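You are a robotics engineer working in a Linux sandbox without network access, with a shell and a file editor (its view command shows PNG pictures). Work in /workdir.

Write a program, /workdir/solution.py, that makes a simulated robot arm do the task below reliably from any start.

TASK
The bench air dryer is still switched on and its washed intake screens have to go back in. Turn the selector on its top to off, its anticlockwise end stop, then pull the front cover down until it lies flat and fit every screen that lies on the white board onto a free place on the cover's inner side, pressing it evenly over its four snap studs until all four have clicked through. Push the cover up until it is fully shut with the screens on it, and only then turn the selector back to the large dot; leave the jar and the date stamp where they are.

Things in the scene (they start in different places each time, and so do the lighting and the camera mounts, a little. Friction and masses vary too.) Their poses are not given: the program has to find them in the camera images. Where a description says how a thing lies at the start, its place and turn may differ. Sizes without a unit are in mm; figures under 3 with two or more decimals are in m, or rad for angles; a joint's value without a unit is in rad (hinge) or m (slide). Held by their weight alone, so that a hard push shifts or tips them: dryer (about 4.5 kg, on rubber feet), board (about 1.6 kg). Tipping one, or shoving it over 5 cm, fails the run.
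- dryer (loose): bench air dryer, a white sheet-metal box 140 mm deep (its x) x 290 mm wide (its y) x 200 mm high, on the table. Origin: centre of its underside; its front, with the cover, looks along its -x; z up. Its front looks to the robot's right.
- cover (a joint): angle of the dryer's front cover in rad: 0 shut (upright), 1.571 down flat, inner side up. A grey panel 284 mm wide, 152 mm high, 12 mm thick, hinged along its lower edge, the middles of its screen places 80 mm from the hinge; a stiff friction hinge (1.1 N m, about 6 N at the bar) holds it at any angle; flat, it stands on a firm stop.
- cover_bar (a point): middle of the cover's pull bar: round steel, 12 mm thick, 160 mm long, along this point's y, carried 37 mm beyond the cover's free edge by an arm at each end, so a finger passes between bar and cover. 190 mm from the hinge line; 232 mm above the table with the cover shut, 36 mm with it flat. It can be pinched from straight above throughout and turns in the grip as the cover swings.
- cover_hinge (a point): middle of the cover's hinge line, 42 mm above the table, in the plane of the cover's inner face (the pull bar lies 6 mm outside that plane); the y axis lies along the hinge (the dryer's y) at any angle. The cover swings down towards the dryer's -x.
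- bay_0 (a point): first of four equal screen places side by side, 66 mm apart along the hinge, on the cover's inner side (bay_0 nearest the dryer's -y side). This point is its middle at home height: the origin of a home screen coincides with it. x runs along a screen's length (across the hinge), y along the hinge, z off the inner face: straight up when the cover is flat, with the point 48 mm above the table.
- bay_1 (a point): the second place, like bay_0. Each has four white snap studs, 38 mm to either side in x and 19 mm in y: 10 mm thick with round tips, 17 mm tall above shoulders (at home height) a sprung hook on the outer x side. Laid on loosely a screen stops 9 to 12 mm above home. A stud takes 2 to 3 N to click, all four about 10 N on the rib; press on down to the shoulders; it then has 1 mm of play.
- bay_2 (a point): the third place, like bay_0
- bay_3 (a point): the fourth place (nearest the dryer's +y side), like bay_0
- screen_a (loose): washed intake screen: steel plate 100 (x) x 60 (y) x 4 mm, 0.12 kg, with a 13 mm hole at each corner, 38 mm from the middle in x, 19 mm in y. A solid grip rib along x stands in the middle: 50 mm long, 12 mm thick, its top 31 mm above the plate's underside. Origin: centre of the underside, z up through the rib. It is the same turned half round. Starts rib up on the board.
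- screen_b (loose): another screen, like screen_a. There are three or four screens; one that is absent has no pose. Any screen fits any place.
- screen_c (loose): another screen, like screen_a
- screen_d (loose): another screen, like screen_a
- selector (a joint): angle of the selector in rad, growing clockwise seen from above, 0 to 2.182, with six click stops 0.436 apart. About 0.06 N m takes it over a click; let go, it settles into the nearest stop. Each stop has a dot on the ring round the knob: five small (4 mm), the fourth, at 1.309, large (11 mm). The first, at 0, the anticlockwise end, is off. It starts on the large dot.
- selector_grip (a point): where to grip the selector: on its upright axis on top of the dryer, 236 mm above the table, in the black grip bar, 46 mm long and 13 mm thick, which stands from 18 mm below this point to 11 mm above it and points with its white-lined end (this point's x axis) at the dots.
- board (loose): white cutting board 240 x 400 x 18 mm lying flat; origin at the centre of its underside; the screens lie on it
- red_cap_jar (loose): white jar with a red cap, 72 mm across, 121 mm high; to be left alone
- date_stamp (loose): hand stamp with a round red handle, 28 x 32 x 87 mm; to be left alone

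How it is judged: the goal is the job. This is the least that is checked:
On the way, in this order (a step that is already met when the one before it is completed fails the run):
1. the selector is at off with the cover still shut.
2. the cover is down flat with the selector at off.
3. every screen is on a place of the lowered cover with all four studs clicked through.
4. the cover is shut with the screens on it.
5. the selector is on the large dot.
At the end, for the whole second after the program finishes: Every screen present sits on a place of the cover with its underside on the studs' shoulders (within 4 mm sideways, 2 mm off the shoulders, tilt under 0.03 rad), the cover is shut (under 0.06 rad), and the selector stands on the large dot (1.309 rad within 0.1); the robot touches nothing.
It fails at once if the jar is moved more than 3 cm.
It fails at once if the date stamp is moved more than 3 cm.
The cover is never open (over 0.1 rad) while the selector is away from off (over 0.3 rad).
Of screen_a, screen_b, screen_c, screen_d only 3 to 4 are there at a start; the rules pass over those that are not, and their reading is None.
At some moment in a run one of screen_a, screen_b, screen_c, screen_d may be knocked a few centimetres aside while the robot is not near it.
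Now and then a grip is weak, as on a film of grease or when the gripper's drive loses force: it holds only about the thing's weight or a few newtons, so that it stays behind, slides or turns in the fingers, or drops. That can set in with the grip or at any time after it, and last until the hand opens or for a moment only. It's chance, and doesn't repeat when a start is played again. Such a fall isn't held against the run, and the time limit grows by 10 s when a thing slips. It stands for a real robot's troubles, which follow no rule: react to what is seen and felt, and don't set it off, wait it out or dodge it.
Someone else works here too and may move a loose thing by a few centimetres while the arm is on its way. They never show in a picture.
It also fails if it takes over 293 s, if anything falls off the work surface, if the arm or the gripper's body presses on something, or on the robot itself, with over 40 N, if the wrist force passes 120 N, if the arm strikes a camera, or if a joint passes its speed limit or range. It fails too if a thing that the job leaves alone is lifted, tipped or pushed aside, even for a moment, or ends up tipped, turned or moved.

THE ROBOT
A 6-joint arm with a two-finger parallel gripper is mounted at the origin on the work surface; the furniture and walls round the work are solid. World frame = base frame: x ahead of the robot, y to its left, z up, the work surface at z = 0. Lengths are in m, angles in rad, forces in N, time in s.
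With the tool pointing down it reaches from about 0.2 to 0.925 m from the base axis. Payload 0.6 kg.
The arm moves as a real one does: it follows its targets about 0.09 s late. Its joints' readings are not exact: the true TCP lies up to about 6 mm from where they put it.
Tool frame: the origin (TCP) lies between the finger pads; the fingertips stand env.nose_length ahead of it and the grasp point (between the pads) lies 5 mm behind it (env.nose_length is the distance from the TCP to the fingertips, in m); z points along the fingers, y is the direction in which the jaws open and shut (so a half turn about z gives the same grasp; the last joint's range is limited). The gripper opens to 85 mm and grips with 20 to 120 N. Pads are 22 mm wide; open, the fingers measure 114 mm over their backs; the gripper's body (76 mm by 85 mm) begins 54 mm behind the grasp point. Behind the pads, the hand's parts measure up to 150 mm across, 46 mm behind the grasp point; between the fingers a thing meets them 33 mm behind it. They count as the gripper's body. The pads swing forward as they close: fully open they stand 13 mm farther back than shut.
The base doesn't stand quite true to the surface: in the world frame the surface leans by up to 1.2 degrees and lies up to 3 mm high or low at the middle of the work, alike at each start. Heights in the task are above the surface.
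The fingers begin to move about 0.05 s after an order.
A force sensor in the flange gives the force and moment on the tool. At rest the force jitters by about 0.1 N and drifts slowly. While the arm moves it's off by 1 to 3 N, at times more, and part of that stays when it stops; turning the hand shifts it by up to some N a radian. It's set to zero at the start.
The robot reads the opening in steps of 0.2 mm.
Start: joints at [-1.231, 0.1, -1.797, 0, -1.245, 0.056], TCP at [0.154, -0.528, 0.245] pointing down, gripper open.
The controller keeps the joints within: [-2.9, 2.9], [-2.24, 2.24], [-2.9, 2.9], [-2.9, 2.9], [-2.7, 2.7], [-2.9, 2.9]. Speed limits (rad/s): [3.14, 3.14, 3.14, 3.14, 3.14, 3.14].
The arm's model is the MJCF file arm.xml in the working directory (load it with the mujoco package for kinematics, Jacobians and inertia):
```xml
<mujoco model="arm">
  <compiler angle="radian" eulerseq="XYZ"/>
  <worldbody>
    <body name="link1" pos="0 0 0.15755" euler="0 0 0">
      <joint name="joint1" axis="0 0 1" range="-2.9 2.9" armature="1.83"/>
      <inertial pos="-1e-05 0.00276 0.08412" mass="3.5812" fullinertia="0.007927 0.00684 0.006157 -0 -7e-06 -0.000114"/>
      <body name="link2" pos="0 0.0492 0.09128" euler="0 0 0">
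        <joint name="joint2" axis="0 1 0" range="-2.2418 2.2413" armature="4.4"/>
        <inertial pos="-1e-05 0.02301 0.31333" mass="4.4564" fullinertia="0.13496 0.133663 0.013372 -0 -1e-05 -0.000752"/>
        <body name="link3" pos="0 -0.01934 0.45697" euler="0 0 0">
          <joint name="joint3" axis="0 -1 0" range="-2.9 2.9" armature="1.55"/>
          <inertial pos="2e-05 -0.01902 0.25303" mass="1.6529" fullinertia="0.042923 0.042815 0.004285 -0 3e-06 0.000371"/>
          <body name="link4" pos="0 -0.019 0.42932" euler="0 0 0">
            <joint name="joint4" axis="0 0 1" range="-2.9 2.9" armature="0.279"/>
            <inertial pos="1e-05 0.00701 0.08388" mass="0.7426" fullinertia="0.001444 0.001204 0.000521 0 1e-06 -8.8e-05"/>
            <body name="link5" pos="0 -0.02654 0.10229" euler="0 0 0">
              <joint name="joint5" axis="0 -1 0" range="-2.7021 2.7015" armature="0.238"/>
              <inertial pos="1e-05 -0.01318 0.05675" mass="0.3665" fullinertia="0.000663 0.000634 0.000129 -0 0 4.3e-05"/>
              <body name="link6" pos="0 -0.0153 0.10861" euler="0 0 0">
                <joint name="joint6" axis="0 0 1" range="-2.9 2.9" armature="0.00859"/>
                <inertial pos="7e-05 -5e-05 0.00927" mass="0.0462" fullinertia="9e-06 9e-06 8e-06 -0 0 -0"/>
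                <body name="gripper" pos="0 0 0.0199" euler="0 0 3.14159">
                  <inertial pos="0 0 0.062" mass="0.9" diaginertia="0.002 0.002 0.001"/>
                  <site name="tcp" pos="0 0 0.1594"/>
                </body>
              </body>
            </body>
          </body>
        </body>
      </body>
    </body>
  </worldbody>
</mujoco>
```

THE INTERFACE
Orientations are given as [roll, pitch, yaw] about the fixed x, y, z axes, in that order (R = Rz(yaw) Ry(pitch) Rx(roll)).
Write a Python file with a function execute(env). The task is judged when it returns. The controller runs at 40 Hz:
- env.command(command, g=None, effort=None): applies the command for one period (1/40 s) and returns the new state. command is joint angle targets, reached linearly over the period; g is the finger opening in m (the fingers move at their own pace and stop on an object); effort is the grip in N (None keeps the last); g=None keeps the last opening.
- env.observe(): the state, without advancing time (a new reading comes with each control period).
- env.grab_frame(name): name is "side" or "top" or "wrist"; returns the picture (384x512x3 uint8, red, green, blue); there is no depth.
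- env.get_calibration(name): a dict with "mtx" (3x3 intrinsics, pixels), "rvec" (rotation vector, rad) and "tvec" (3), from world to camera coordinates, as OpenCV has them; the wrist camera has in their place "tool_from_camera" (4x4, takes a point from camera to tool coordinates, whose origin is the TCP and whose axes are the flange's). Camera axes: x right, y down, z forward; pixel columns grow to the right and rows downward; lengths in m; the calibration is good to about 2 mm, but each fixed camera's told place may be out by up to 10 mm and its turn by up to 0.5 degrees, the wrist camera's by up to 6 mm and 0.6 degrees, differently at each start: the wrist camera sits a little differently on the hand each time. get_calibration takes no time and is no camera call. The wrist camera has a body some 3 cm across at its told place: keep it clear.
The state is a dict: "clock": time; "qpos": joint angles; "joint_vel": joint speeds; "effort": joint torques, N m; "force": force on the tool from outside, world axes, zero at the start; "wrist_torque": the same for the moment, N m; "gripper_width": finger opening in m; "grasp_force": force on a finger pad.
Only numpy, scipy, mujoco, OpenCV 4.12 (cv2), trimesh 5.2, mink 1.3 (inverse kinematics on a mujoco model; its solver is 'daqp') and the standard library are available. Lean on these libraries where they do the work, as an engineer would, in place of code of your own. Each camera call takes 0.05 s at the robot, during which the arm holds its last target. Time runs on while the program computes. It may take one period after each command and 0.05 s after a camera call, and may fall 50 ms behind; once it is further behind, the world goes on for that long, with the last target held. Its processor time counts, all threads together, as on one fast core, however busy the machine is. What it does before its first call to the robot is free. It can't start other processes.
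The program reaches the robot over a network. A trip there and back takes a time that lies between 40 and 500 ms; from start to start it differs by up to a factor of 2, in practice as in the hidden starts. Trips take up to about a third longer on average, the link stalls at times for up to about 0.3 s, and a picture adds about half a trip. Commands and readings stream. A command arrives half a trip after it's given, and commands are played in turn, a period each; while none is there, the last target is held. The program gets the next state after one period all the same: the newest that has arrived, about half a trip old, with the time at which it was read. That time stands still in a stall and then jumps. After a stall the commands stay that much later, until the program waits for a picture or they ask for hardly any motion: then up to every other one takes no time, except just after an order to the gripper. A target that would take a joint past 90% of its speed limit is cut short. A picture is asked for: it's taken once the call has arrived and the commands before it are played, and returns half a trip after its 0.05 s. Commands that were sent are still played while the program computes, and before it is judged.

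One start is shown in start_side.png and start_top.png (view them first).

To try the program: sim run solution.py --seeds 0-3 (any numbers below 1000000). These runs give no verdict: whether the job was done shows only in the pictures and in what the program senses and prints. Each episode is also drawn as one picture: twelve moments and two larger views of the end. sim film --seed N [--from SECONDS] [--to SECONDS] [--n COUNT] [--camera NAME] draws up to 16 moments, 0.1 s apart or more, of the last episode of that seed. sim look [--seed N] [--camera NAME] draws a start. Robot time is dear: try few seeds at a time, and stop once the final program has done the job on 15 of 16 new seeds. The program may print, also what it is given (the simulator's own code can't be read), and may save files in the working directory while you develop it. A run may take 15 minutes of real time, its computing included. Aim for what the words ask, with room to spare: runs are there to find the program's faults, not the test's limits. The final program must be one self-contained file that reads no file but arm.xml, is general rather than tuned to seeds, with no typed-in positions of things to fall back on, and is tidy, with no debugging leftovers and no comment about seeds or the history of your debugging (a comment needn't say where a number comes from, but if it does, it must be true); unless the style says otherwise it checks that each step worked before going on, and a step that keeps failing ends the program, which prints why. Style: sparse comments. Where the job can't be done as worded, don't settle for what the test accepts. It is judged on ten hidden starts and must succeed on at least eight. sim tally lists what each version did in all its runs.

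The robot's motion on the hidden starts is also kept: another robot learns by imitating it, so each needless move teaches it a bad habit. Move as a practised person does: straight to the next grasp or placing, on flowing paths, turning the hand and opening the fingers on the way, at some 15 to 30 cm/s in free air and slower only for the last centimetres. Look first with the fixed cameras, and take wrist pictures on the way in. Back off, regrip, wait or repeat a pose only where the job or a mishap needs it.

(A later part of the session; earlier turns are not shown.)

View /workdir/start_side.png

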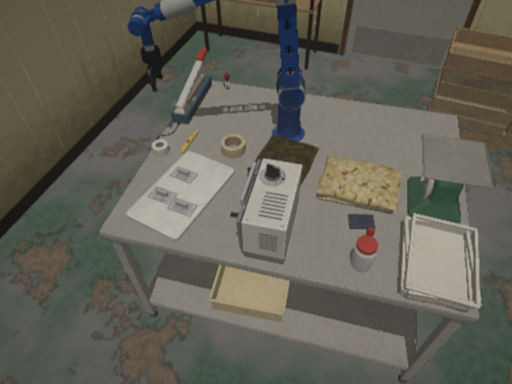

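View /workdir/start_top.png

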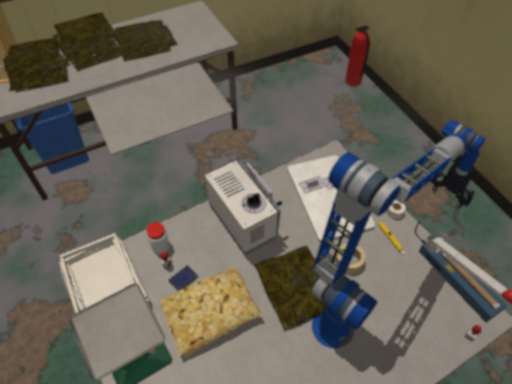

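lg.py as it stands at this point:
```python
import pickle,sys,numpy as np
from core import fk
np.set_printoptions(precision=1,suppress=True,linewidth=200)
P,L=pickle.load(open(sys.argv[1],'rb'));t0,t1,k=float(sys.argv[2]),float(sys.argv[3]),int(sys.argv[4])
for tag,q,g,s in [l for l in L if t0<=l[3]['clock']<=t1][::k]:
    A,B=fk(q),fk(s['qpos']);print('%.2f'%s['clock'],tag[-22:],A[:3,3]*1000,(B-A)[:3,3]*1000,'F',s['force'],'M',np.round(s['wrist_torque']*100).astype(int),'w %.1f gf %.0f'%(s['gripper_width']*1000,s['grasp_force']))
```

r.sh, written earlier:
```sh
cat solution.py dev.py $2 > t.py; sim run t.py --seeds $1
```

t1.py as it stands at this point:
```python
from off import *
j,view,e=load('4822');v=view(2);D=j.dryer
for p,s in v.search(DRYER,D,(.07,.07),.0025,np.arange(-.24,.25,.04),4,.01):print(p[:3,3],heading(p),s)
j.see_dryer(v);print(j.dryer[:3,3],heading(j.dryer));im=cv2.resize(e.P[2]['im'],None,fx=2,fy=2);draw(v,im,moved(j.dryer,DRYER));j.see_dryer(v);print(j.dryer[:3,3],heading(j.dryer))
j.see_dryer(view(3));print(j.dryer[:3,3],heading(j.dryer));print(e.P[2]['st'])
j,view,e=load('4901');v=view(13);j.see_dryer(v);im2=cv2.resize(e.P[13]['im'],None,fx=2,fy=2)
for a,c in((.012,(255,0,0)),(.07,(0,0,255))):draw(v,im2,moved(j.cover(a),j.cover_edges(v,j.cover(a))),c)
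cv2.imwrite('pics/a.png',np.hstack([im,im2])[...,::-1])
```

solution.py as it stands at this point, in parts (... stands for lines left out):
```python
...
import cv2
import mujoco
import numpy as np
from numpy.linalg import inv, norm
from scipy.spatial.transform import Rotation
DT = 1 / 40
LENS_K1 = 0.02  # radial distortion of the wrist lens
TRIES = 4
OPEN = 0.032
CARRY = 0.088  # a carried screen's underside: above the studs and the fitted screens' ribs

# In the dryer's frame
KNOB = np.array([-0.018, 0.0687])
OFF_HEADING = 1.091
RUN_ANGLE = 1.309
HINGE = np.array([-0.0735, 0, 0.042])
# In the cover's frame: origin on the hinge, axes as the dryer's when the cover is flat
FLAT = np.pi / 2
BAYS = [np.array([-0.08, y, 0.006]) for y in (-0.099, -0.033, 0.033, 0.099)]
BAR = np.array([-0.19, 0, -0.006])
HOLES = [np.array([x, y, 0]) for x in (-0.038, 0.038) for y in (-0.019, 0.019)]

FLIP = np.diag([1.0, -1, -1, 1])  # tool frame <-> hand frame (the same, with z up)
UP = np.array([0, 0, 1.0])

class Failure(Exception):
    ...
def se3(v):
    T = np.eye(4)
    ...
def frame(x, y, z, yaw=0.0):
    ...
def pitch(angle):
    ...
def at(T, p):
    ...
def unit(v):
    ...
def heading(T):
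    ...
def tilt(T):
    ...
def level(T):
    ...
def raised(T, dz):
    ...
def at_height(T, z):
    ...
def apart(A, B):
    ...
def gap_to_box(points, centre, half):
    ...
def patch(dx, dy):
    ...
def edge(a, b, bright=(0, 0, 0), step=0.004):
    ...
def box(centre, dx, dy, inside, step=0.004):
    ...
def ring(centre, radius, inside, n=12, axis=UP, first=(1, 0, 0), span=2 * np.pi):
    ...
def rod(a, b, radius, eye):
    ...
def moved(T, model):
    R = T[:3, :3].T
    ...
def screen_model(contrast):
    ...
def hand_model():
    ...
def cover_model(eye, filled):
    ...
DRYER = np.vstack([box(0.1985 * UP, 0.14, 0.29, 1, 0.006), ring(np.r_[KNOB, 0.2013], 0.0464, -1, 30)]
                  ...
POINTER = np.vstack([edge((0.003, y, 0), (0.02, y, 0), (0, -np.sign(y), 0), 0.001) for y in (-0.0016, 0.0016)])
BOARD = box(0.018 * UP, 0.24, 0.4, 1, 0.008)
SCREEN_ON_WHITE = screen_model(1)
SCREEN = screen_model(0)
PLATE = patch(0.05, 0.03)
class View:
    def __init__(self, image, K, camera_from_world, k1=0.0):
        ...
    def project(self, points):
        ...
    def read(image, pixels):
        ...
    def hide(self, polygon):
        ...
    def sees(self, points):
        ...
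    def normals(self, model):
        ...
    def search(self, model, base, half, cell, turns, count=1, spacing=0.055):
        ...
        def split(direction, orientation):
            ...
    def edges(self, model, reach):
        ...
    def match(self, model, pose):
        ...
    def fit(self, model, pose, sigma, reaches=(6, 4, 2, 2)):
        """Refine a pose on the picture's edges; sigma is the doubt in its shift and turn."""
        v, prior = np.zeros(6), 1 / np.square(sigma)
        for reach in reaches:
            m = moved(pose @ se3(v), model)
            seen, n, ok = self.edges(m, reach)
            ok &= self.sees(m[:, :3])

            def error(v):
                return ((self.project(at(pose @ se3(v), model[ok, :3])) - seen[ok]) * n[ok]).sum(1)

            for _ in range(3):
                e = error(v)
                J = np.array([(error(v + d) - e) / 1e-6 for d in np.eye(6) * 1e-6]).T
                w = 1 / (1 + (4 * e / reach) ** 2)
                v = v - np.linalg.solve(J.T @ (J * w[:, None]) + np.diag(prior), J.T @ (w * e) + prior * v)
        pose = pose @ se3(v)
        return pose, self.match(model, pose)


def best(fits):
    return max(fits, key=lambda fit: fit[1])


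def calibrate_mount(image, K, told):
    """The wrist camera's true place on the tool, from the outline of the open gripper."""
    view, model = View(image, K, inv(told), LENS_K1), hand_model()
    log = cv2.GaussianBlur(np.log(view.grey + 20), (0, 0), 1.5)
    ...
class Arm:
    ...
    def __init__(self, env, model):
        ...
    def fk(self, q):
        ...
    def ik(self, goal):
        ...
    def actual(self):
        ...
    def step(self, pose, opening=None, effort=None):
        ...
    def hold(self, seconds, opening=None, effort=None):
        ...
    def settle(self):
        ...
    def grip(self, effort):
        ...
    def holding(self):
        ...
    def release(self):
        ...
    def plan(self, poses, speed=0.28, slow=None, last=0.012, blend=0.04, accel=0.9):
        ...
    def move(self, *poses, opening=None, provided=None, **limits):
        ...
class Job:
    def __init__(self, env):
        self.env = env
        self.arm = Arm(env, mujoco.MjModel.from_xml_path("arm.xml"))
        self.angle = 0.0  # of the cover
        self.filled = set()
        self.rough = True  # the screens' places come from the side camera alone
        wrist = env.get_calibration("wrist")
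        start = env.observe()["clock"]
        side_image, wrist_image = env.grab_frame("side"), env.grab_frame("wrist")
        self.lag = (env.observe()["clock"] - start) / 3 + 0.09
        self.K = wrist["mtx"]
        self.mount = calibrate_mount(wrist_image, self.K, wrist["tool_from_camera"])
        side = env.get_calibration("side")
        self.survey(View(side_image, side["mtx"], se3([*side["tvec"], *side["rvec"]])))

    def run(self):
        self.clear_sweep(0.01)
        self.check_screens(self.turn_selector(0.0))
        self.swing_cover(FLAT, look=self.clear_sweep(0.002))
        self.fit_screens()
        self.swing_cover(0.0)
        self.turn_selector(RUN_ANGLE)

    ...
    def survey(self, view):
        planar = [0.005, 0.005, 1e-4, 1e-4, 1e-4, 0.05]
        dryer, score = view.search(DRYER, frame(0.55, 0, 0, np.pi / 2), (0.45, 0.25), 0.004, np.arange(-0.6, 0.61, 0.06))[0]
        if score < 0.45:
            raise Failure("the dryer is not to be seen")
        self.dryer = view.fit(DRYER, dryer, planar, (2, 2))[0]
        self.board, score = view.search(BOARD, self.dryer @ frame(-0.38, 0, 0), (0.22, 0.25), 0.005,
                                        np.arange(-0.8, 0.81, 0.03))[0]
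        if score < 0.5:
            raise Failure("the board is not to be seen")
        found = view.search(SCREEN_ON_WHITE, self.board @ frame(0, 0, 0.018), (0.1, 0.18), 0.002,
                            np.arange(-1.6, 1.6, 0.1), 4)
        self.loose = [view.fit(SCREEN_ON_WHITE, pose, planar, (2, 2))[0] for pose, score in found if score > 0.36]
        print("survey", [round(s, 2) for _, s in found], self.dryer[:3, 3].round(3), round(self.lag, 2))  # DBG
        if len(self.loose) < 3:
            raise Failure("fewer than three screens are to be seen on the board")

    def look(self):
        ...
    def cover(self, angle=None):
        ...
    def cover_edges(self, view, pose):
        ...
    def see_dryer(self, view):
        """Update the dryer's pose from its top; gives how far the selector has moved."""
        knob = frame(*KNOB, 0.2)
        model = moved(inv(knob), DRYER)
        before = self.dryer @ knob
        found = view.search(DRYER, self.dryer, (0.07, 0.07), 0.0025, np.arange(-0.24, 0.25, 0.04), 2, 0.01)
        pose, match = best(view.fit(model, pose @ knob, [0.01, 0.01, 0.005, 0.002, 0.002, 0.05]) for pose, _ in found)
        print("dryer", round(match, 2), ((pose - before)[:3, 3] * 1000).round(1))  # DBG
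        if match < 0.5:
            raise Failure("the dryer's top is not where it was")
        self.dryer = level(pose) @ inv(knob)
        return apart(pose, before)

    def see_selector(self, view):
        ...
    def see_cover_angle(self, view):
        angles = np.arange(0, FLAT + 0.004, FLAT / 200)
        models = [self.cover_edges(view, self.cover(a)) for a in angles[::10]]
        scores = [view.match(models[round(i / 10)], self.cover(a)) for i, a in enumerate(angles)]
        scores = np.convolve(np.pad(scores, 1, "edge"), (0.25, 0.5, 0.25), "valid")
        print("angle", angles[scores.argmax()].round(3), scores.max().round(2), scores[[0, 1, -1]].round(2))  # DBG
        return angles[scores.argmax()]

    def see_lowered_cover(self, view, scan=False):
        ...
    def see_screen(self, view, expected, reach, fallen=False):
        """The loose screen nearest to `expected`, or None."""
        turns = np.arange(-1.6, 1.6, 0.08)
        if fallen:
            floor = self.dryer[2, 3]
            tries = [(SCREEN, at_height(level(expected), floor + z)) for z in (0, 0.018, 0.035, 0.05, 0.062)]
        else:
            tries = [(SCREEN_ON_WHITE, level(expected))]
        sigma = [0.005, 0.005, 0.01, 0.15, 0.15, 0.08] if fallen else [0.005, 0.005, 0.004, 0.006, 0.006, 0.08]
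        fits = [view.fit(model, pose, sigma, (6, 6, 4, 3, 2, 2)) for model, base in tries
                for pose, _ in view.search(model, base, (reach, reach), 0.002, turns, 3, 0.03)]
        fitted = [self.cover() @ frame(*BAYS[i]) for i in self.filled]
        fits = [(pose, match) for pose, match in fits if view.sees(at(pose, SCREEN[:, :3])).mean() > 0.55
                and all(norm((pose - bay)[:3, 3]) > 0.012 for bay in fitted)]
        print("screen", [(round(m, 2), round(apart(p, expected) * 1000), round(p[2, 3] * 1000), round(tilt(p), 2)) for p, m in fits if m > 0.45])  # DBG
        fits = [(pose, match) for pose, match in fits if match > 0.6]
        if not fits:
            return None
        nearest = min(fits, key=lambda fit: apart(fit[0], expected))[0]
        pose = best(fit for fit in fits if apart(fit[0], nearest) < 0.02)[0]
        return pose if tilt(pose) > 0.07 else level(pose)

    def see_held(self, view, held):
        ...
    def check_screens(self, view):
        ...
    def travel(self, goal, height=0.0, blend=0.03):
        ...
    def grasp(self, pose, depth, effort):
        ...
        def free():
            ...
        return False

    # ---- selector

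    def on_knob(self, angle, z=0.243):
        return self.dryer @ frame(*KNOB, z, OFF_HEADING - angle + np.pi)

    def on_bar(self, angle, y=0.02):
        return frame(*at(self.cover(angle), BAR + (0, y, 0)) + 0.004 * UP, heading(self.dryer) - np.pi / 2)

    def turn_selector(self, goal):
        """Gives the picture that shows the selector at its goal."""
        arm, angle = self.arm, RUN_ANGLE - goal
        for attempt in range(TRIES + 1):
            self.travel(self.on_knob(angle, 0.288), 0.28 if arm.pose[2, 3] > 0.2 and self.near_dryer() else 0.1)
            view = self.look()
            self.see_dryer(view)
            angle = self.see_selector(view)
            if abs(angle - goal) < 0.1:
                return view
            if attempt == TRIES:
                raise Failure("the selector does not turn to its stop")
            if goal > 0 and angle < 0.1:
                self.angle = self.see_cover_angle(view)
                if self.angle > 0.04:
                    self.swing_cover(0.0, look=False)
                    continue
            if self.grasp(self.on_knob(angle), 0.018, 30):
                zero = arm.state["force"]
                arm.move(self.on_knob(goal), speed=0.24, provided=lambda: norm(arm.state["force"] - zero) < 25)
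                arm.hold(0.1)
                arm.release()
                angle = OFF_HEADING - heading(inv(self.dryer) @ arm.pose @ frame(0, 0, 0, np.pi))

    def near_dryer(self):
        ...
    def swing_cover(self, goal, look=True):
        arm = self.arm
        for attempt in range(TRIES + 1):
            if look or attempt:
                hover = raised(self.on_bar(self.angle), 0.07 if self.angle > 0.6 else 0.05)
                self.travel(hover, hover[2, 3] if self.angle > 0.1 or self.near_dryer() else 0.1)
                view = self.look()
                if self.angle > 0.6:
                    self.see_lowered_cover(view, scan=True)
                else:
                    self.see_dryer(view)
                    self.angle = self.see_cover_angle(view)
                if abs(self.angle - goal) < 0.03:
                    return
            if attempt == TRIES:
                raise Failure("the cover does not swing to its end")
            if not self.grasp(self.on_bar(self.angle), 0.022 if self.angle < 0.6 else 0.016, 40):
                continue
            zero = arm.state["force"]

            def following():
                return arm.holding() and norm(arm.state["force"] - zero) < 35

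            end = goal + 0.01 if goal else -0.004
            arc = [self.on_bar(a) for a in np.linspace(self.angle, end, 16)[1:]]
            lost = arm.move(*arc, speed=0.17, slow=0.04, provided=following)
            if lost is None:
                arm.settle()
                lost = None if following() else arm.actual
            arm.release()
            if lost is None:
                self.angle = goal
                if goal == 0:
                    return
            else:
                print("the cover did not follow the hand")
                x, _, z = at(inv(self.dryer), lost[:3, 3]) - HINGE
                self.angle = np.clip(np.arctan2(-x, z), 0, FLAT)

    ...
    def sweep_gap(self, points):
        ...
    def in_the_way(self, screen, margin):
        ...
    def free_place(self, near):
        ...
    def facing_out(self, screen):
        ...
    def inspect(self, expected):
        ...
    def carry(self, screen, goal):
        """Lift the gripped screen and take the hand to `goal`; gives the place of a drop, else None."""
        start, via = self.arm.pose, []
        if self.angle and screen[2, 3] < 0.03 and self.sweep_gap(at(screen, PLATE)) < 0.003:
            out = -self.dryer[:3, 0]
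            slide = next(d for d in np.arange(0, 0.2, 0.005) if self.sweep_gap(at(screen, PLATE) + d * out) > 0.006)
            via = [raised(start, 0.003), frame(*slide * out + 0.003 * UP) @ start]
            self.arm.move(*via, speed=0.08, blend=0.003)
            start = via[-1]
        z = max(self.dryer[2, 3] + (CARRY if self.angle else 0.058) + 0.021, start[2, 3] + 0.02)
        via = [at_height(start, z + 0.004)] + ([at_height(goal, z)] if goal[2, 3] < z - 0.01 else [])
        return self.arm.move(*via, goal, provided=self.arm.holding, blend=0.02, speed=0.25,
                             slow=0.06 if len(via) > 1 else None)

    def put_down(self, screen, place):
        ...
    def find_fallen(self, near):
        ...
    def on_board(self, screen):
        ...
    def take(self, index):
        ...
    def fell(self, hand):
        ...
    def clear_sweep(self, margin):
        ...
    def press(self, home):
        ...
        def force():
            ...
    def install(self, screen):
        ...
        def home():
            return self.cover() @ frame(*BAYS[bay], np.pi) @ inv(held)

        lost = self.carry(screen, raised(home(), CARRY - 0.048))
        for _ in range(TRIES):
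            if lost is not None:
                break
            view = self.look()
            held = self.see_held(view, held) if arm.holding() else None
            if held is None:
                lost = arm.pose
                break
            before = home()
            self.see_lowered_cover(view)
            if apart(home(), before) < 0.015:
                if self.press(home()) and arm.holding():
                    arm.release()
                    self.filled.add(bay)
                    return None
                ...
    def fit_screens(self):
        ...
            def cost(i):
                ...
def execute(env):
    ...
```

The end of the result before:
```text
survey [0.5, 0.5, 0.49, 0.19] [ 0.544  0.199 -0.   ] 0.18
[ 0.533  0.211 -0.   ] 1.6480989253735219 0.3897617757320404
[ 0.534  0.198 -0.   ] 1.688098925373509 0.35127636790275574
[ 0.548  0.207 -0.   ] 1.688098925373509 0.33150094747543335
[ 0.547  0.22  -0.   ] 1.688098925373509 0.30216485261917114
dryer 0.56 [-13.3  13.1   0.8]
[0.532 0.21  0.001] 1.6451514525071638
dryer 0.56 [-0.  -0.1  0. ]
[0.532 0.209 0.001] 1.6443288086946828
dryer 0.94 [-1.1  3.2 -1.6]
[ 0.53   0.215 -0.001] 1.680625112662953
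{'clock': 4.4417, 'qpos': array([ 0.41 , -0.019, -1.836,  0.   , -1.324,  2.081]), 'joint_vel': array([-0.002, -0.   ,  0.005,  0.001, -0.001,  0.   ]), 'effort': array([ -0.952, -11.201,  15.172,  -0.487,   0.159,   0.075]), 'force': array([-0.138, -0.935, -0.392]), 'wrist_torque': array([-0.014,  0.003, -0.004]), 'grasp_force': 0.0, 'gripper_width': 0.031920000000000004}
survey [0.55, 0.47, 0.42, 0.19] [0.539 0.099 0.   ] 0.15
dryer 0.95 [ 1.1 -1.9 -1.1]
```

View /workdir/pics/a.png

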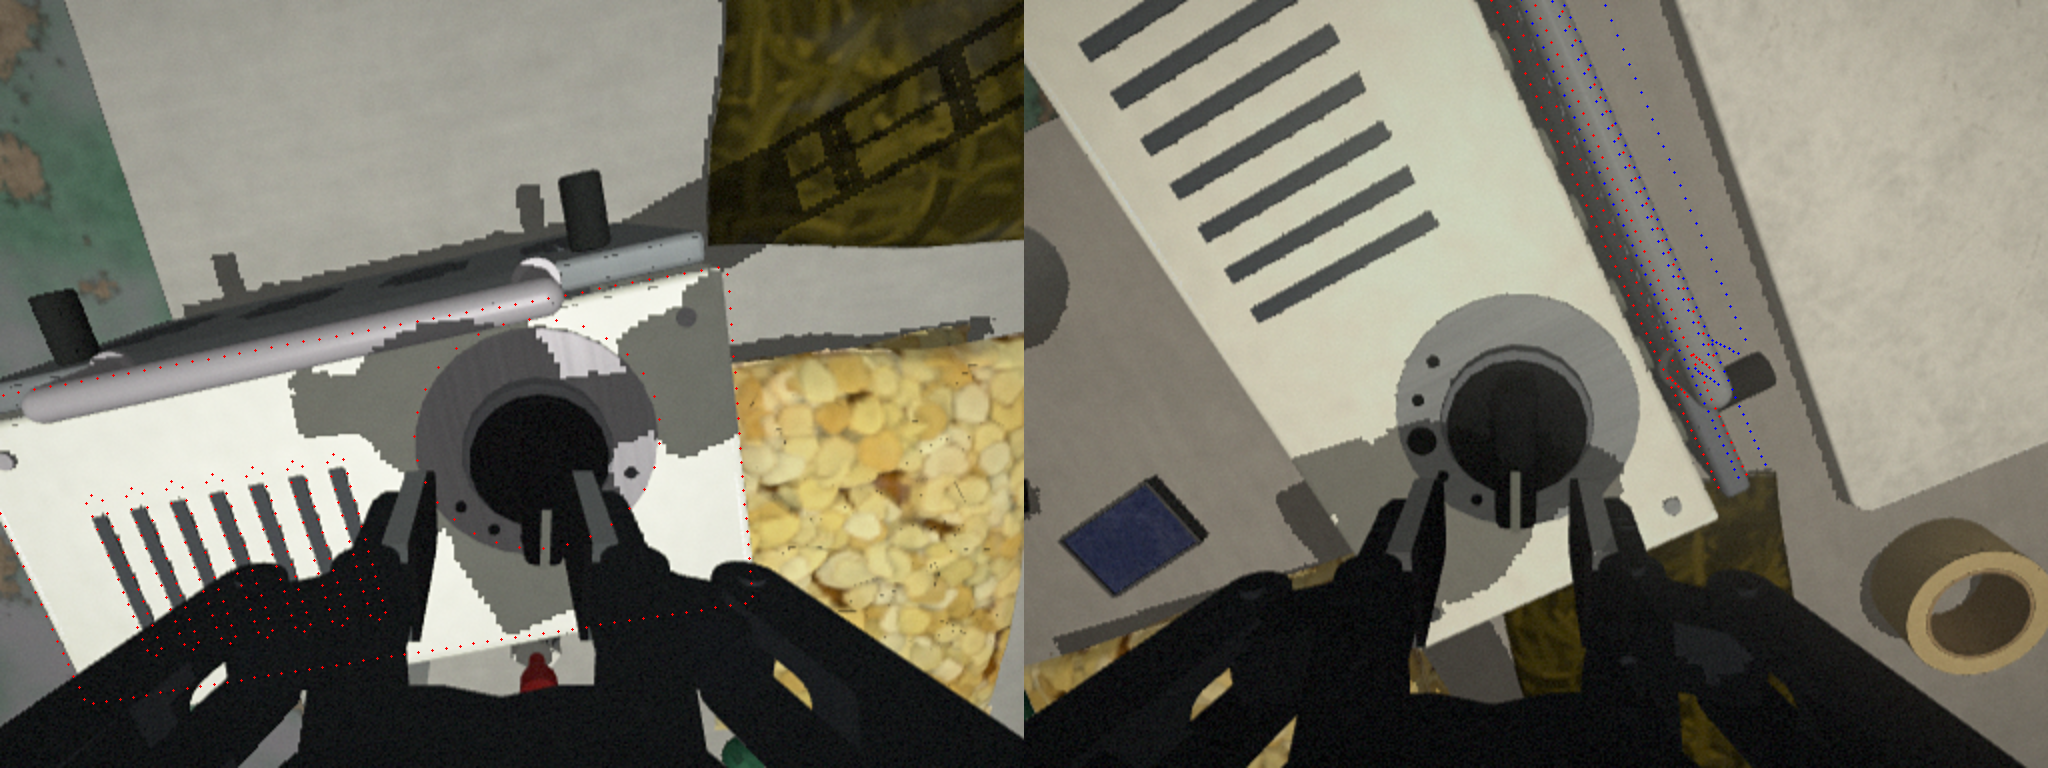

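```bash
cd /workdir; cat > ed.py <<'E'
s=open('solution.py').read()
def R(a,b):
    global s
    assert s.count(a)==1,(s.count(a),a)
    s=s.replace(a,b)
def between(a,b,new):
    global s
    i=s.index(a);j=s.index(b,i);s=s[:i]+new+s[j:]
def save():open('solution.py','w').write(s)
E
python - <<'E'
from ed import *
R("-0.0735, 0, 0.042","-0.0725, 0, 0.042")
R("FLAT = np.pi / 2\n","SHUT, FLAT = 0.016, np.pi / 2\n")
R("self.angle = 0.0  # of","self.angle = SHUT  # of")
R("self.swing_cover(0.0)\n","self.swing_cover(SHUT)\n")
R("""                self.angle = self.see_cover_angle(view)
                if self.angle > 0.04:
                    self.swing_cover(0.0, look=False)""","""                self.angle = self.see_cover_angle(view)
                if self.angle != SHUT:
                    self.swing_cover(SHUT, look=False)""")
R("end = goal + 0.01 if goal else -0.004","end = FLAT + 0.01 if goal == FLAT else SHUT - 0.016")
R("if goal == 0:\n                    return","if goal == SHUT:\n                    return")
R("np.arctan2(-x, z), 0, FLAT)","np.arctan2(-x, z), SHUT, FLAT)")
R("self.angle and screen[2, 3]","self.angle == FLAT and screen[2, 3]")
R("CARRY if self.angle else","CARRY if self.angle == FLAT else")
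R("        return angles[scores.argmax()]","        return SHUT if scores[angles < 0.04].max() > 0.6 * scores.max() else angles[scores.argmax()]")
R("score > 0.36","score > 0.29")
R("""        return pose, self.match(model, pose)
""","""        return pose, self.match(model, pose)

    def best_fit(self, model, starts, sigma):
        \"\"\"The best fit from several starts; a poor one is tried again from poses round it.\"\"\"
        fit = best(self.fit(model, start, sigma) for start in starts)
        for _ in range(2):
            if fit[1] < 0.78:
                nudges = np.vstack([np.eye(3), -np.eye(3)]) * (0.005, 0.005, 0.035)
                fit = best([fit] + [self.fit(model, fit[0] @ frame(x, y, 0, a), sigma) for x, y, a in nudges])
        return fit
""")
R("np.arange(-0.24, 0.25, 0.04), 2, 0.01)","np.arange(-0.24, 0.25, 0.04), 3, 0.008)")
R("best(view.fit(model, pose @ knob, [0.01, 0.01, 0.005, 0.002, 0.002, 0.05]) for pose, _ in found)","view.best_fit(model, [pose @ knob for pose, _ in found], [0.01, 0.01, 0.005, 0.002, 0.002, 0.05])")
R("from its top; gives how far the selector has moved.","from its top.")
R("        return apart(pose, before)\n","")
R("""                if self.press(home()) and arm.holding():
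                    arm.release()
""","""                if self.press(home()) and arm.holding():
                    arm.move(raised(arm.pose, 0.0005 + (arm.actual - arm.pose)[2, 3]))
                    arm.release()
""")
save()
E
python t1.py | head -8; python lg.py data/r3030.pkl 41.5 46 6
for i in $(seq 8 37); do sim look --seed $i --camera side; done | cut -d' ' -f2 > looks.txt
python - <<'E'
import cv2,numpy as np
F=open('looks.txt').read().split();I=[cv2.imread(f) for f in F];print(I[0].shape)
I=[cv2.putText(i[110:290,90:400].copy(),str(k+8),(3,15),0,.5,(0,0,255)) for k,i in enumerate(I)]
cv2.imwrite('pics/a.png',np.vstack([np.hstack(I[i:i+5]) for i in range(0,30,5)]))
E
```

View /workdir/pics/a.png

```text
survey [0.5, 0.5, 0.49, 0.19] [ 0.544  0.199 -0.   ] 0.18
[ 0.533  0.211 -0.   ] 1.6480989253735219 0.3897617757320404
[ 0.534  0.198 -0.   ] 1.688098925373509 0.35127636790275574
[ 0.548  0.207 -0.   ] 1.688098925373509 0.33150094747543335
[ 0.547  0.22  -0.   ] 1.688098925373509 0.30216485261917114
dryer 0.78 [-12.7  15.9  -0. ]
[ 0.531  0.215 -0.   ] 1.6829392192123371
dryer 0.78 [ 0.  -0.   0.1]
41.51 swing_cover/grasp/grip [555.3 -97.4  39.5] [-0.1 -0.1  0. ] F [ 4.7 -1.1 -0.3] M [ -3 -15   5] w 27.4 gf 0
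41.67 swing_cover/move [555.3 -97.4  39.6] [-0.1  0.4 -0.1] F [3.7 1.2 3. ] M [46 -1  2] w 10.3 gf 40
41.82 swing_cover/move [555.3 -97.2  47.1] [-0.   0.2 -7.6] F [4.3 1.  2.4] M [37 -1  1] w 10.3 gf 40
41.97 swing_cover/move [555.1 -95.5  70.1] [ -0.2  -1.4 -27.7] F [ 10.7  -0.2 -11.7] M [  -5 -124   -2] w 10.3 gf 39
42.11 swing_cover/move [554.6 -90.6  95.1] [ -1.3  -6.  -35.4] F [ 10.   -2.3 -14.7] M [ -50 -118   -3] w 10.3 gf 39
42.26 swing_cover/move [553.8 -82.3 119.2] [ -0.9 -10.7 -33.7] F [  8.5  -2.9 -11.6] M [-48 -88   0] w 10.3 gf 39
42.41 swing_cover/move [552.7 -70.9 141.9] [ -0.5 -15.5 -31.9] F [  7.6  -4.3 -12.5] M [-103  -82   -1] w 10.1 gf 39
42.57 swing_cover/move [551.2 -56.6 162.9] [ -0.  -19.1 -27.4] F [  5.9  -7.9 -10.7] M [-151  -45   -3] w 10.1 gf 39
42.72 swing_cover/move [549.5 -39.6 181.8] [  0.4 -23.3 -24.4] F [ 6.9 -9.8 -9.3] M [-190  -41   -2] w 10.1 gf 39
42.86 swing_cover/move [547.6 -20.3 198.3] [  1.  -28.2 -22. ] F [  6.2 -10.8  -6.9] M [-218  -23   -3] w 10.1 gf 39
43.02 swing_cover/move [545.4   1.1 212. ] [  1.3 -30.9 -16.8] F [  3.7 -13.8  -3.3] M [-269   -7   -1] w 10.1 gf 39
43.17 swing_cover/move [543.1  24.1 222.7] [  1.8 -34.  -12.1] F [  1.3 -16.    1.9] M [-319   34   -3] w 10.1 gf 39
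43.32 swing_cover/move [540.7  48.3 230.2] [  2.2 -36.4  -6.9] F [ -0.8 -17.    6.7] M [-328   72   -4] w 10.1 gf 39
43.46 swing_cover/move [538.6  69.8 234. ] [  2.3 -35.7  -1.4] F [ -2.8 -16.9  13.9] M [-351  117   -6] w 10.1 gf 39
43.62 swing_cover/move [537.8  78.1 234.8] [  1.  -19.4   4.2] F [ -5.8 -14.3  19.3] M [-311  173    1] w 10.1 gf 41
43.77 swing_cover/move [537.2  83.8 235.3] [  0.5 -12.7   5.5] F [ -4.4 -13.1  17.4] M [-274  152   -1] w 10.1 gf 41
43.92 swing_cover/move [536.9  86.4 235.5] [ 0.2 -8.9  5.6] F [ -3.4 -11.7  16.2] M [-248  139   -1] w 10.1 gf 41
44.07 swing_cover/settle [536.9  86.5 235.5] [-0.2 -5.2  5.7] F [-2.4 -9.8 12.2] M [-212  116    1] w 10.1 gf 41
44.21 ing_cover/release/hold [536.9  86.5 235.5] [-0.3 -4.5  5.7] F [ -2.4 -10.3  14.2] M [-214  112    1] w 10.1 gf 41
44.36 ing_cover/release/hold [536.9  86.5 235.5] [-0.3 -4.4  5.5] F [ 0.7 -8.9  7.5] M [-148   56    0] w 11.5 gf 11
44.52 n_selector/travel/move [536.9  86.5 236.5] [ 0.5 -0.2  1.5] F [ 4.6 -1.4  0.3] M [ -3 -14   4] w 31.7 gf 0
44.67 n_selector/travel/move [536.9  86.5 249.9] [ -0.1   0.3 -13.2] F [ 5.1 -1.1  0.6] M [ -4 -15   4] w 31.9 gf 0
44.81 n_selector/travel/move [534.3  89.1 272. ] [  1.3  -2.5 -29. ] F [ 5.1 -0.4 -1.8] M [ -4 -15   5] w 31.9 gf 0
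44.96 n_selector/travel/move [523.  100.7 281.6] [ 12.7 -12.6 -14.8] F [ 4.9 -0.8 -1.1] M [ -4 -19   5] w 31.9 gf 0
45.11 n_selector/travel/move [504.4 119.7 284.5] [ 23.5 -22.6  -2.7] F [ 5.1 -1.6  0.1] M [ -8 -17   6] w 31.9 gf 0
45.26 n_selector/travel/move [488.8 135.5 286.6] [ 22.  -21.2  -1.1] F [ 4.4 -1.1 -0.2] M [ -5 -12   4] w 31.9 gf 0
45.42 n_selector/travel/move [482.8 141.7 287.4] [ 9.4 -8.6  0.6] F [ 3.1 -0.9 -0. ] M [-1 -7  3] w 31.9 gf 0
45.57 urn_selector/look/hold [482.4 142.  287.5] [ 1.6 -0.4  1.9] F [ 2.9 -1.3 -0.7] M [-1 -7  3] w 31.9 gf 0
(384, 512, 3)
```

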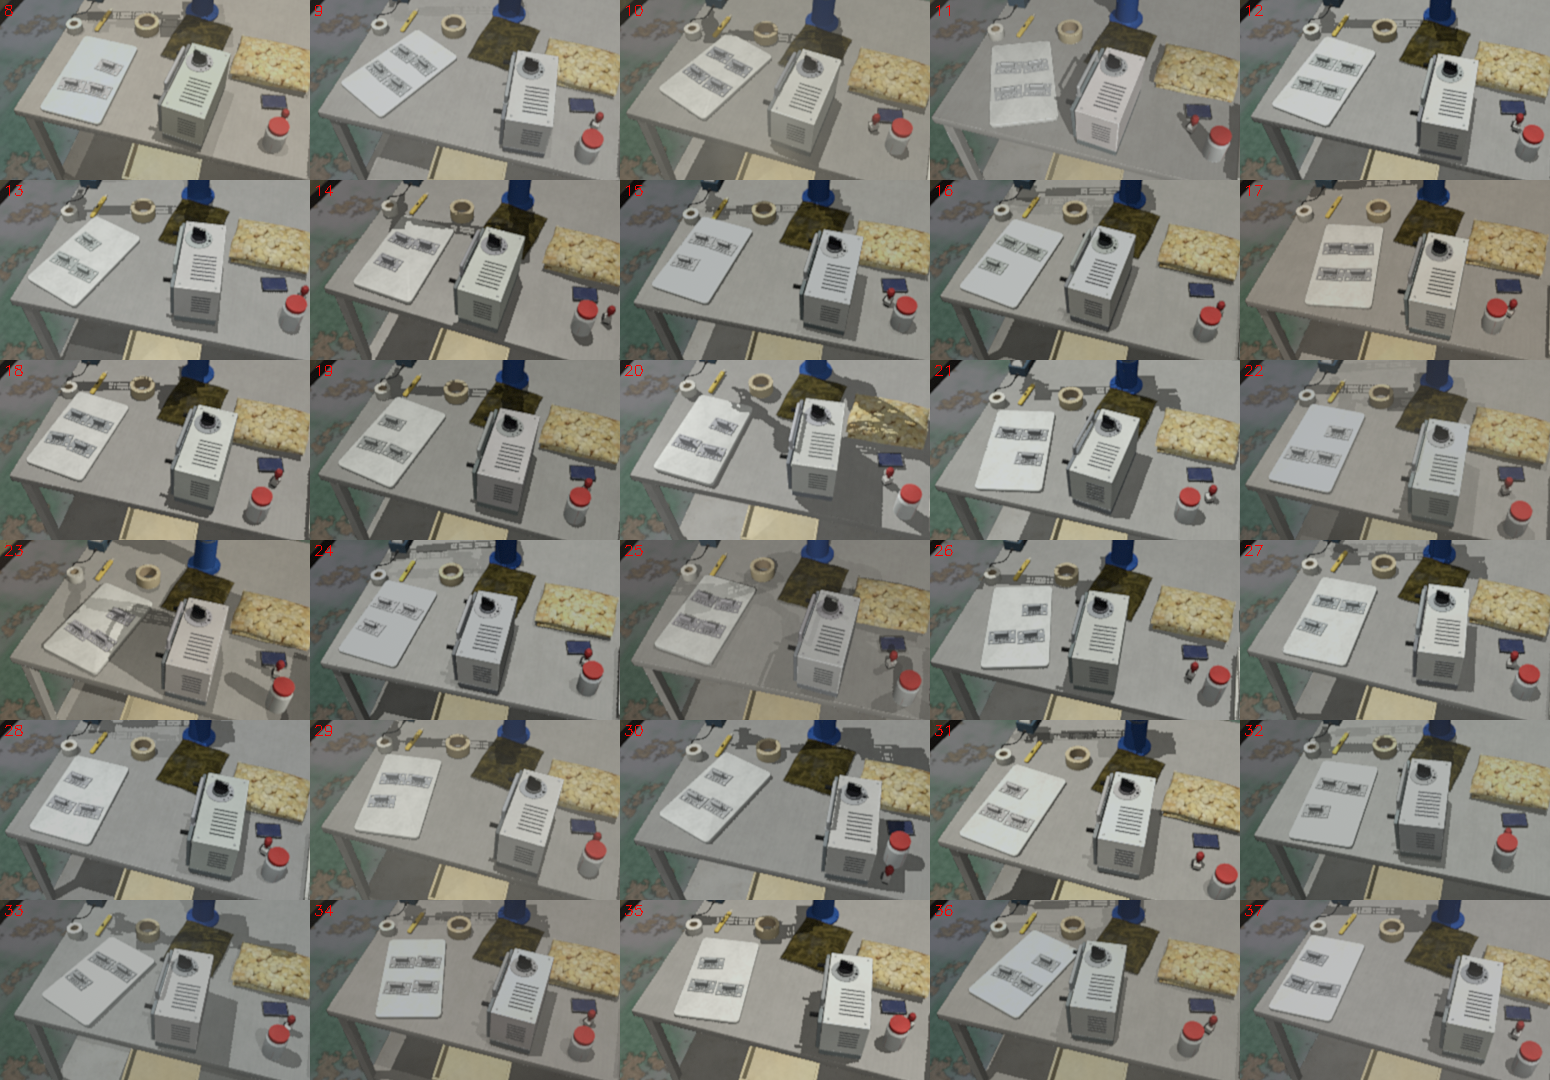

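```bash
cd /workdir; python - <<'E'
from ed import *
between("    def on_bar(","    def turn_selector",'''    def on_bar(self, angle, above=0.004):
        return frame(*at(self.cover(angle), BAR + (0, 0.02, 0)) + above * UP, heading(self.dryer) - np.pi / 2)

''')
R("""            if not self.grasp(self.on_bar(self.angle), 0.022 if self.angle < 0.6 else 0.016, 40):""","""            # The bar rolls towards the fingertips as the cover rises, so that grip starts deeper.
            end, above = (FLAT + 0.01, 0.004) if goal == FLAT else (SHUT - 0.016, 0.001)
            if not self.grasp(self.on_bar(self.angle, above), 0.022 if self.angle < 0.6 else 0.02, 40):""")
R("""            end = FLAT + 0.01 if goal == FLAT else SHUT - 0.016
            arc = [self.on_bar(a) for a in np.linspace(self.angle, end, 16)[1:]]""","""            arc = [self.on_bar(*p) for p in np.linspace((self.angle, above), (end, 0.004), 16)[1:]]""")
R('[(round(m, 2), round(apart(p, expected) * 1000), round(p[2, 3] * 1000), round(tilt(p), 2)) for p, m in fits if m > 0.45]','["%.2f d%.0f z%.0f t%.2f" % (m, apart(p, expected) * 1000, p[2, 3] * 1000, tilt(p)) for p, m in fits if m > 0.45]')
save()
E
sh r.sh 11 > o1 & sh -c 'sleep 2; sim run t.py --seeds 23' > o2 & sh -c 'sleep 2; sim run t.py --seeds 25' > o3 &  sh -c 'sleep 2; sim run t.py --seeds 9' > o4; wait; cat o1 o2 o3 o4
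```

```text
seed 11: ran (70.4 s, 5.74 s of it while the program computed)
  peaks (forces smoothed over 0.04 s; joint_speed as a share of its limit): {'wrist_N': 44.34, 'joint_speed': 0.52}; upsets: ['screen_c knocked at 21.8 s']
  printed:
    id 0503
    survey [0.42, 0.39, 0.31, 0.28] [0.542 0.103 0.   ] 0.21
    screen ['0.50 d14 z22 t0.00']
    screen ['0.55 d14 z11 t0.16', '0.64 d99 z2 t0.13', '0.68 d15 z21 t0.06', '0.92 d99 z20 t0.03', '0.57 d29 z22 t0.12', '0.68 d15 z22 t0.04', '0.63 d95 z36 t0.03', '0.64 d126 z41 t0.05', '0.65 d13 z37 t0.07', '0.66 d102 z53 t0.27', '0.63 d74 z44 t0.35', '0.68 d14 z51 t0.35', '0.58 d101 z54 t0.42', '0.60 d121 z55 t0.20']
    screen ['0.57 d5 z3 t0.13', '0.58 d29 z0 t0.08', '0.58 d35 z-0 t0.06', '0.69 d3 z19 t0.06', '0.52 d30 z20 t0.11', '0.47 d59 z21 t0.10', '0.81 d2 z31 t0.08', '0.57 d31 z22 t0.10', '0.52 d65 z32 t0.28', '0.69 d2 z41 t0.27', '0.48 d52 z49 t0.12', '0.48 d32 z61 t0.41', '0.67 d2 z46 t0.34']
    dryer 0.92 [-4.8  3.7 -1.1]
    selector 0.96 1.32
    dryer 0.93 [-0.1 -0.8  0.1]
    selector 0.96 0.0
    screen []
    angle 1.524 0.71 [0.   0.   0.24]
    cover 0.96 1.536 [-0.5  0.9 -0.7]
    screen ['0.58 d17 z21 t0.00']
    screen ['0.72 d17 z14 t0.27', '0.67 d99 z18 t0.03', '0.58 d27 z5 t0.14', '0.73 d19 z23 t0.02', '0.70 d99 z20 t0.01', '0.79 d130 z14 t0.11', '0.86 d17 z37 t0.14', '0.55 d101 z44 t0.31', '0.62 d30 z43 t0.23', '0.69 d16 z40 t0.04', '0.53 d71 z46 t0.04', '0.65 d100 z48 t0.19', '0.69 d19 z56 t0.27', '0.47 d73 z52 t0.19']
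    screen ['0.63 d6 z1 t0.13', '0.45 d30 z4 t0.06', '0.60 d33 z-1 t0.07', '0.71 d3 z21 t0.03', '0.53 d33 z22 t0.12', '0.66 d32 z40 t0.25', '0.72 d2 z40 t0.23', '0.51 d63 z37 t0.18', '0.73 d2 z40 t0.25']
    a screen slipped from the fingers
    screen ['0.45 d25 z2 t0.13', '0.47 d55 z23 t0.03', '0.92 d10 z63 t0.37', '0.92 d10 z63 t0.38']
    held 0.94 [ -0.1   0.2 -20. ] [ 0.    -0.015  0.004]
    cover 0.93 1.566 [-0.4  0.4  0.5]
    press -1.5 0.0 [-3.4 -0.4 16. ]
    screen ['0.78 d10 z23 t0.00']
    held 0.93 [ -1.   -0.1 -22.3] [ 0.    -0.011  0.004]
    cover 0.84 1.568 [ 0.6 -0.7  0. ]
    press -1.5 0.4 [-2.7  0.4 13.9]
    press -2.2 0.3 [-3.2 -0.1 15.4]
    screen ['0.53 d58 z13 t0.00']
    screen ['0.71 d8 z15 t0.23', '0.57 d58 z16 t0.09', '0.70 d58 z20 t0.07', '0.74 d7 z25 t0.13', '0.48 d27 z9 t0.33', '0.80 d54 z39 t0.14', '0.66 d11 z31 t0.20', '0.58 d52 z49 t0.18', '0.54 d11 z38 t0.06', '0.62 d52 z49 t0.19', '0.52 d35 z68 t0.13']
    screen ['0.56 d4 z2 t0.04', '0.60 d68 z1 t0.18', '0.83 d4 z19 t0.03', '0.70 d59 z21 t0.02', '0.53 d28 z22 t0.03', '0.78 d56 z32 t0.06', '0.61 d8 z34 t0.02', '0.74 d54 z39 t0.14', '0.64 d25 z60 t0.19']
    held 0.72 [  1.2  -0.  -17.9] [-0.    -0.016  0.002]
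    cover 0.81 1.569 [-0.7  0.3 -0.9]
    press -1.5 0.9 [-3.3 -0.8 18.4]
    angle 1.571 0.57 [0.   0.   0.57]
    cover 0.91 1.552 [ 0.2 -0.2 -3.5]
    dryer 0.95 [-0.2 -0.4 -1.1]
    selector 0.96 0.04
    angle 0.024 0.35 [0.27 0.23 0.14]
    dryer 0.94 [0.4 1.1 1. ]
    selector 0.96 1.32
    done: the screens are in, the cover is shut, the selector is on the large dot
seed 11 drawn, picture: /workdir/pics/film_21_11.png
1 run
seed 23: ran (30.1 s, 3.57 s of it while the program computed)
  peaks (forces smoothed over 0.04 s; joint_speed as a share of its limit): {'wrist_N': 45.15, 'joint_speed': 0.44}; upsets: ['dryer was moved 27 mm at 4.5 s']
  printed:
    id 3485
    survey [0.37, 0.37, 0.34, 0.24] [0.539 0.141 0.   ] 0.19
    dryer 0.85 [ 8.1  5.  -1.1]
    selector 0.96 1.32
    the fingers missed their grip
    dryer 0.8 [21.6 17.9 -1.4]
    selector 0.49 1.48
    dryer 0.96 [-1.2 -2.3  1.8]
    selector 0.96 0.04
    angle 1.532 0.7 [0.   0.   0.35]
    cover 0.91 1.557 [0.5 0.9 0.5]
    screen ['0.47 d4 z13 t0.00']
    screen ['0.69 d4 z11 t0.17', '0.60 d104 z1 t0.20', '0.98 d5 z24 t0.05', '0.87 d97 z25 t0.03', '0.82 d2 z27 t0.04', '0.72 d99 z33 t0.18', '0.74 d4 z49 t0.32', '0.64 d6 z64 t0.44', '0.60 d111 z61 t0.30']
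    screen ['0.50 d6 z22 t0.00', '0.47 d31 z22 t0.00']
    screen ['0.98 d0 z23 t0.05', '0.54 d108 z3 t0.21', '0.98 d0 z23 t0.06', '0.60 d108 z9 t0.16', '0.84 d2 z27 t0.02', '0.88 d102 z25 t0.02', '0.59 d40 z28 t0.08', '0.70 d5 z54 t0.36', '0.64 d10 z65 t0.44', '0.47 d108 z68 t0.24']
    screen ['0.50 d6 z22 t0.00']
    screen ['0.95 d0 z23 t0.05', '0.56 d106 z4 t0.34', '0.95 d0 z23 t0.06', '0.62 d109 z8 t0.13', '0.83 d2 z26 t0.03', '0.91 d102 z25 t0.02', '0.56 d29 z28 t0.09', '0.76 d3 z50 t0.33', '0.65 d10 z65 t0.45']
    screen ['0.45 d6 z22 t0.00']
    screen ['0.98 d0 z23 t0.05', '0.60 d108 z-2 t0.29', '0.62 d7 z23 t0.08', '0.59 d108 z9 t0.16', '0.84 d2 z27 t0.02', '0.87 d102 z25 t0.01', '0.56 d29 z28 t0.09', '0.77 d3 z50 t0.33', '0.60 d10 z65 t0.45', '0.47 d107 z68 t0.25']
    stopped: a screen cannot be gripped
seed 23 drawn, picture: /workdir/pics/film_23_23.png
1 run
seed 25: ran (29.06 s, 3.37 s of it while the program computed)
  peaks (forces smoothed over 0.04 s; joint_speed as a share of its limit): {'wrist_N': 32.26, 'joint_speed': 0.44}
  printed:
    id 2480
    survey [0.43, 0.43, 0.41, 0.35] [ 0.534  0.2   -0.   ] 0.22
    dryer 0.97 [  6.  -16.   -0.6]
    selector 0.96 1.32
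    dryer 0.96 [-0.5  0.5 -0.4]
    selector 0.96 -0.04
    angle 1.524 0.68 [0.   0.   0.28]
    cover 0.87 1.568 [0.4 1.6 1. ]
    screen ['0.50 d19 z21 t0.00']
    screen ['0.67 d18 z13 t0.22', '0.54 d96 z15 t0.06', '0.71 d21 z24 t0.16', '0.50 d95 z21 t0.06', '0.91 d21 z24 t0.04', '0.48 d96 z34 t0.01', '0.56 d31 z49 t0.05', '0.50 d98 z46 t0.14', '0.62 d116 z45 t0.24', '0.52 d34 z55 t0.25', '0.49 d117 z49 t0.11', '0.57 d97 z58 t0.31']
    screen ['0.55 d4 z22 t0.00']
    screen ['0.62 d9 z-6 t0.30', '0.59 d108 z-4 t0.19', '0.58 d73 z-1 t0.08', '0.68 d2 z21 t0.11', '0.62 d102 z18 t0.19', '0.95 d1 z24 t0.03', '0.63 d78 z43 t0.36', '0.63 d78 z48 t0.34', '0.63 d14 z51 t0.18', '0.48 d15 z54 t0.08', '0.45 d79 z55 t0.17', '0.68 d117 z48 t0.32']
    screen ['0.56 d4 z22 t0.00']
    screen ['0.75 d3 z11 t0.22', '0.66 d108 z-6 t0.25', '0.72 d73 z13 t0.28', '0.67 d3 z18 t0.11', '0.59 d102 z21 t0.16', '0.69 d3 z37 t0.15', '0.56 d78 z40 t0.30', '0.49 d77 z45 t0.20', '0.61 d11 z47 t0.08', '0.53 d15 z52 t0.21', '0.51 d92 z63 t0.09', '0.68 d117 z49 t0.20']
    screen ['0.67 d3 z11 t0.17', '0.46 d28 z-4 t0.15', '0.56 d3 z23 t0.04', '0.62 d31 z26 t0.16', '0.45 d29 z35 t0.01', '0.53 d64 z33 t0.26', '0.57 d5 z48 t0.10']
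    the fingers missed their grip
    stopped: a screen cannot be gripped
seed 25 drawn, picture: /workdir/pics/film_24_25.png
1 run
seed 9: ran (66.18 s, 2.18 s of it while the program computed)
  peaks (forces smoothed over 0.04 s; joint_speed as a share of its limit): {'wrist_N': 29.47, 'joint_speed': 0.48}; upsets: ['dryer was moved 22 mm at 20.7 s', 'screen_d knocked at 36.2 s']
  printed:
    id 5124
    survey [0.44, 0.43, 0.41, 0.39] [ 0.533  0.233 -0.   ] 0.22
    dryer 0.95 [-0.7 -5.9 -1. ]
    selector 0.93 1.32
    dryer 0.96 [-0.3 -0.6 -0.5]
    selector 0.94 0.04
    angle 1.516 0.67 [0.   0.   0.26]
    cover 0.94 1.555 [-0.1  1.5  0.5]
    screen ['0.68 d19 z21 t0.00']
    held 0.94 [ -0.5   0.  -21.4] [ 0.    -0.007  0.002]
    cover 0.81 1.569 [-0.6 -0.5  0.6]
    press 9.5 14.7 [-6.2 -3.4 30.4]
    held 0.94 [ -0.6   0.  -21.5] [ 0.    -0.005  0.003]
    cover 0.79 1.571 [46.4 -0.1 -0.6]
    held 0.96 [ -0.6   0.  -21.5] [-0.    -0.006  0.004]
    cover 0.72 1.572 [-0.6 -0.4  1.2]
    press -1.4 0.1 [-2.4  0.1 14.8]
    press -2.1 0.0 [-2.8  0.2 16.8]
    screen ['0.71 d3 z22 t0.00']
    held 0.94 [ -0.7  -0.1 -21.5] [-0.    -0.009  0.003]
    cover 0.43 1.571 [ 0.6 -0.7  0. ]
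    press -1.4 0.6 [-3.1 -0.  14.9]
    press -2.1 0.5 [-3.4 -0.4 16.5]
    screen ['0.73 d1 z21 t0.00']
    held 0.81 [ -1.1   0.1 -21.7] [-0.    -0.008  0.002]
    cover 0.36 1.568 [ 0.6  0.2 -0.7]
    press -1.4 0.9 [-2.6  0.3 13.8]
    press -2.1 0.8 [-3.2 -0.  14.6]
    press -2.8 0.5 [-4.2 -0.8 16.2]
    screen ['0.76 d2 z22 t0.00']
    held 0.92 [ -0.8  -0.1 -21.4] [-0.     0.003  0.003]
    cover 0.53 1.571 [ 0.6 -0.2 -0.2]
    press -1.4 -1.6 [ 0.6 -0.2  0.2]
    press -3.4 -3.3 [-0.1 -0.1  0.8]
    press -5.4 -4.3 [-0.9 -0.1  6.2]
    press -7.0 -4.7 [-2.1 -0.7 12.8]
    press -7.7 -4.8 [-2.3 -0.9 14.4]
    angle 1.563 0.43 [0.   0.   0.42]
    cover 0.54 1.572 [-0.1  1.   0. ]
    dryer 0.96 [-66.9 -10.7  -1.6]
    selector 0.17 1.4
    stopped: the selector's white line is not to be seen
seed 9 drawn, picture: /workdir/pics/film_22_9.png
1 run
```

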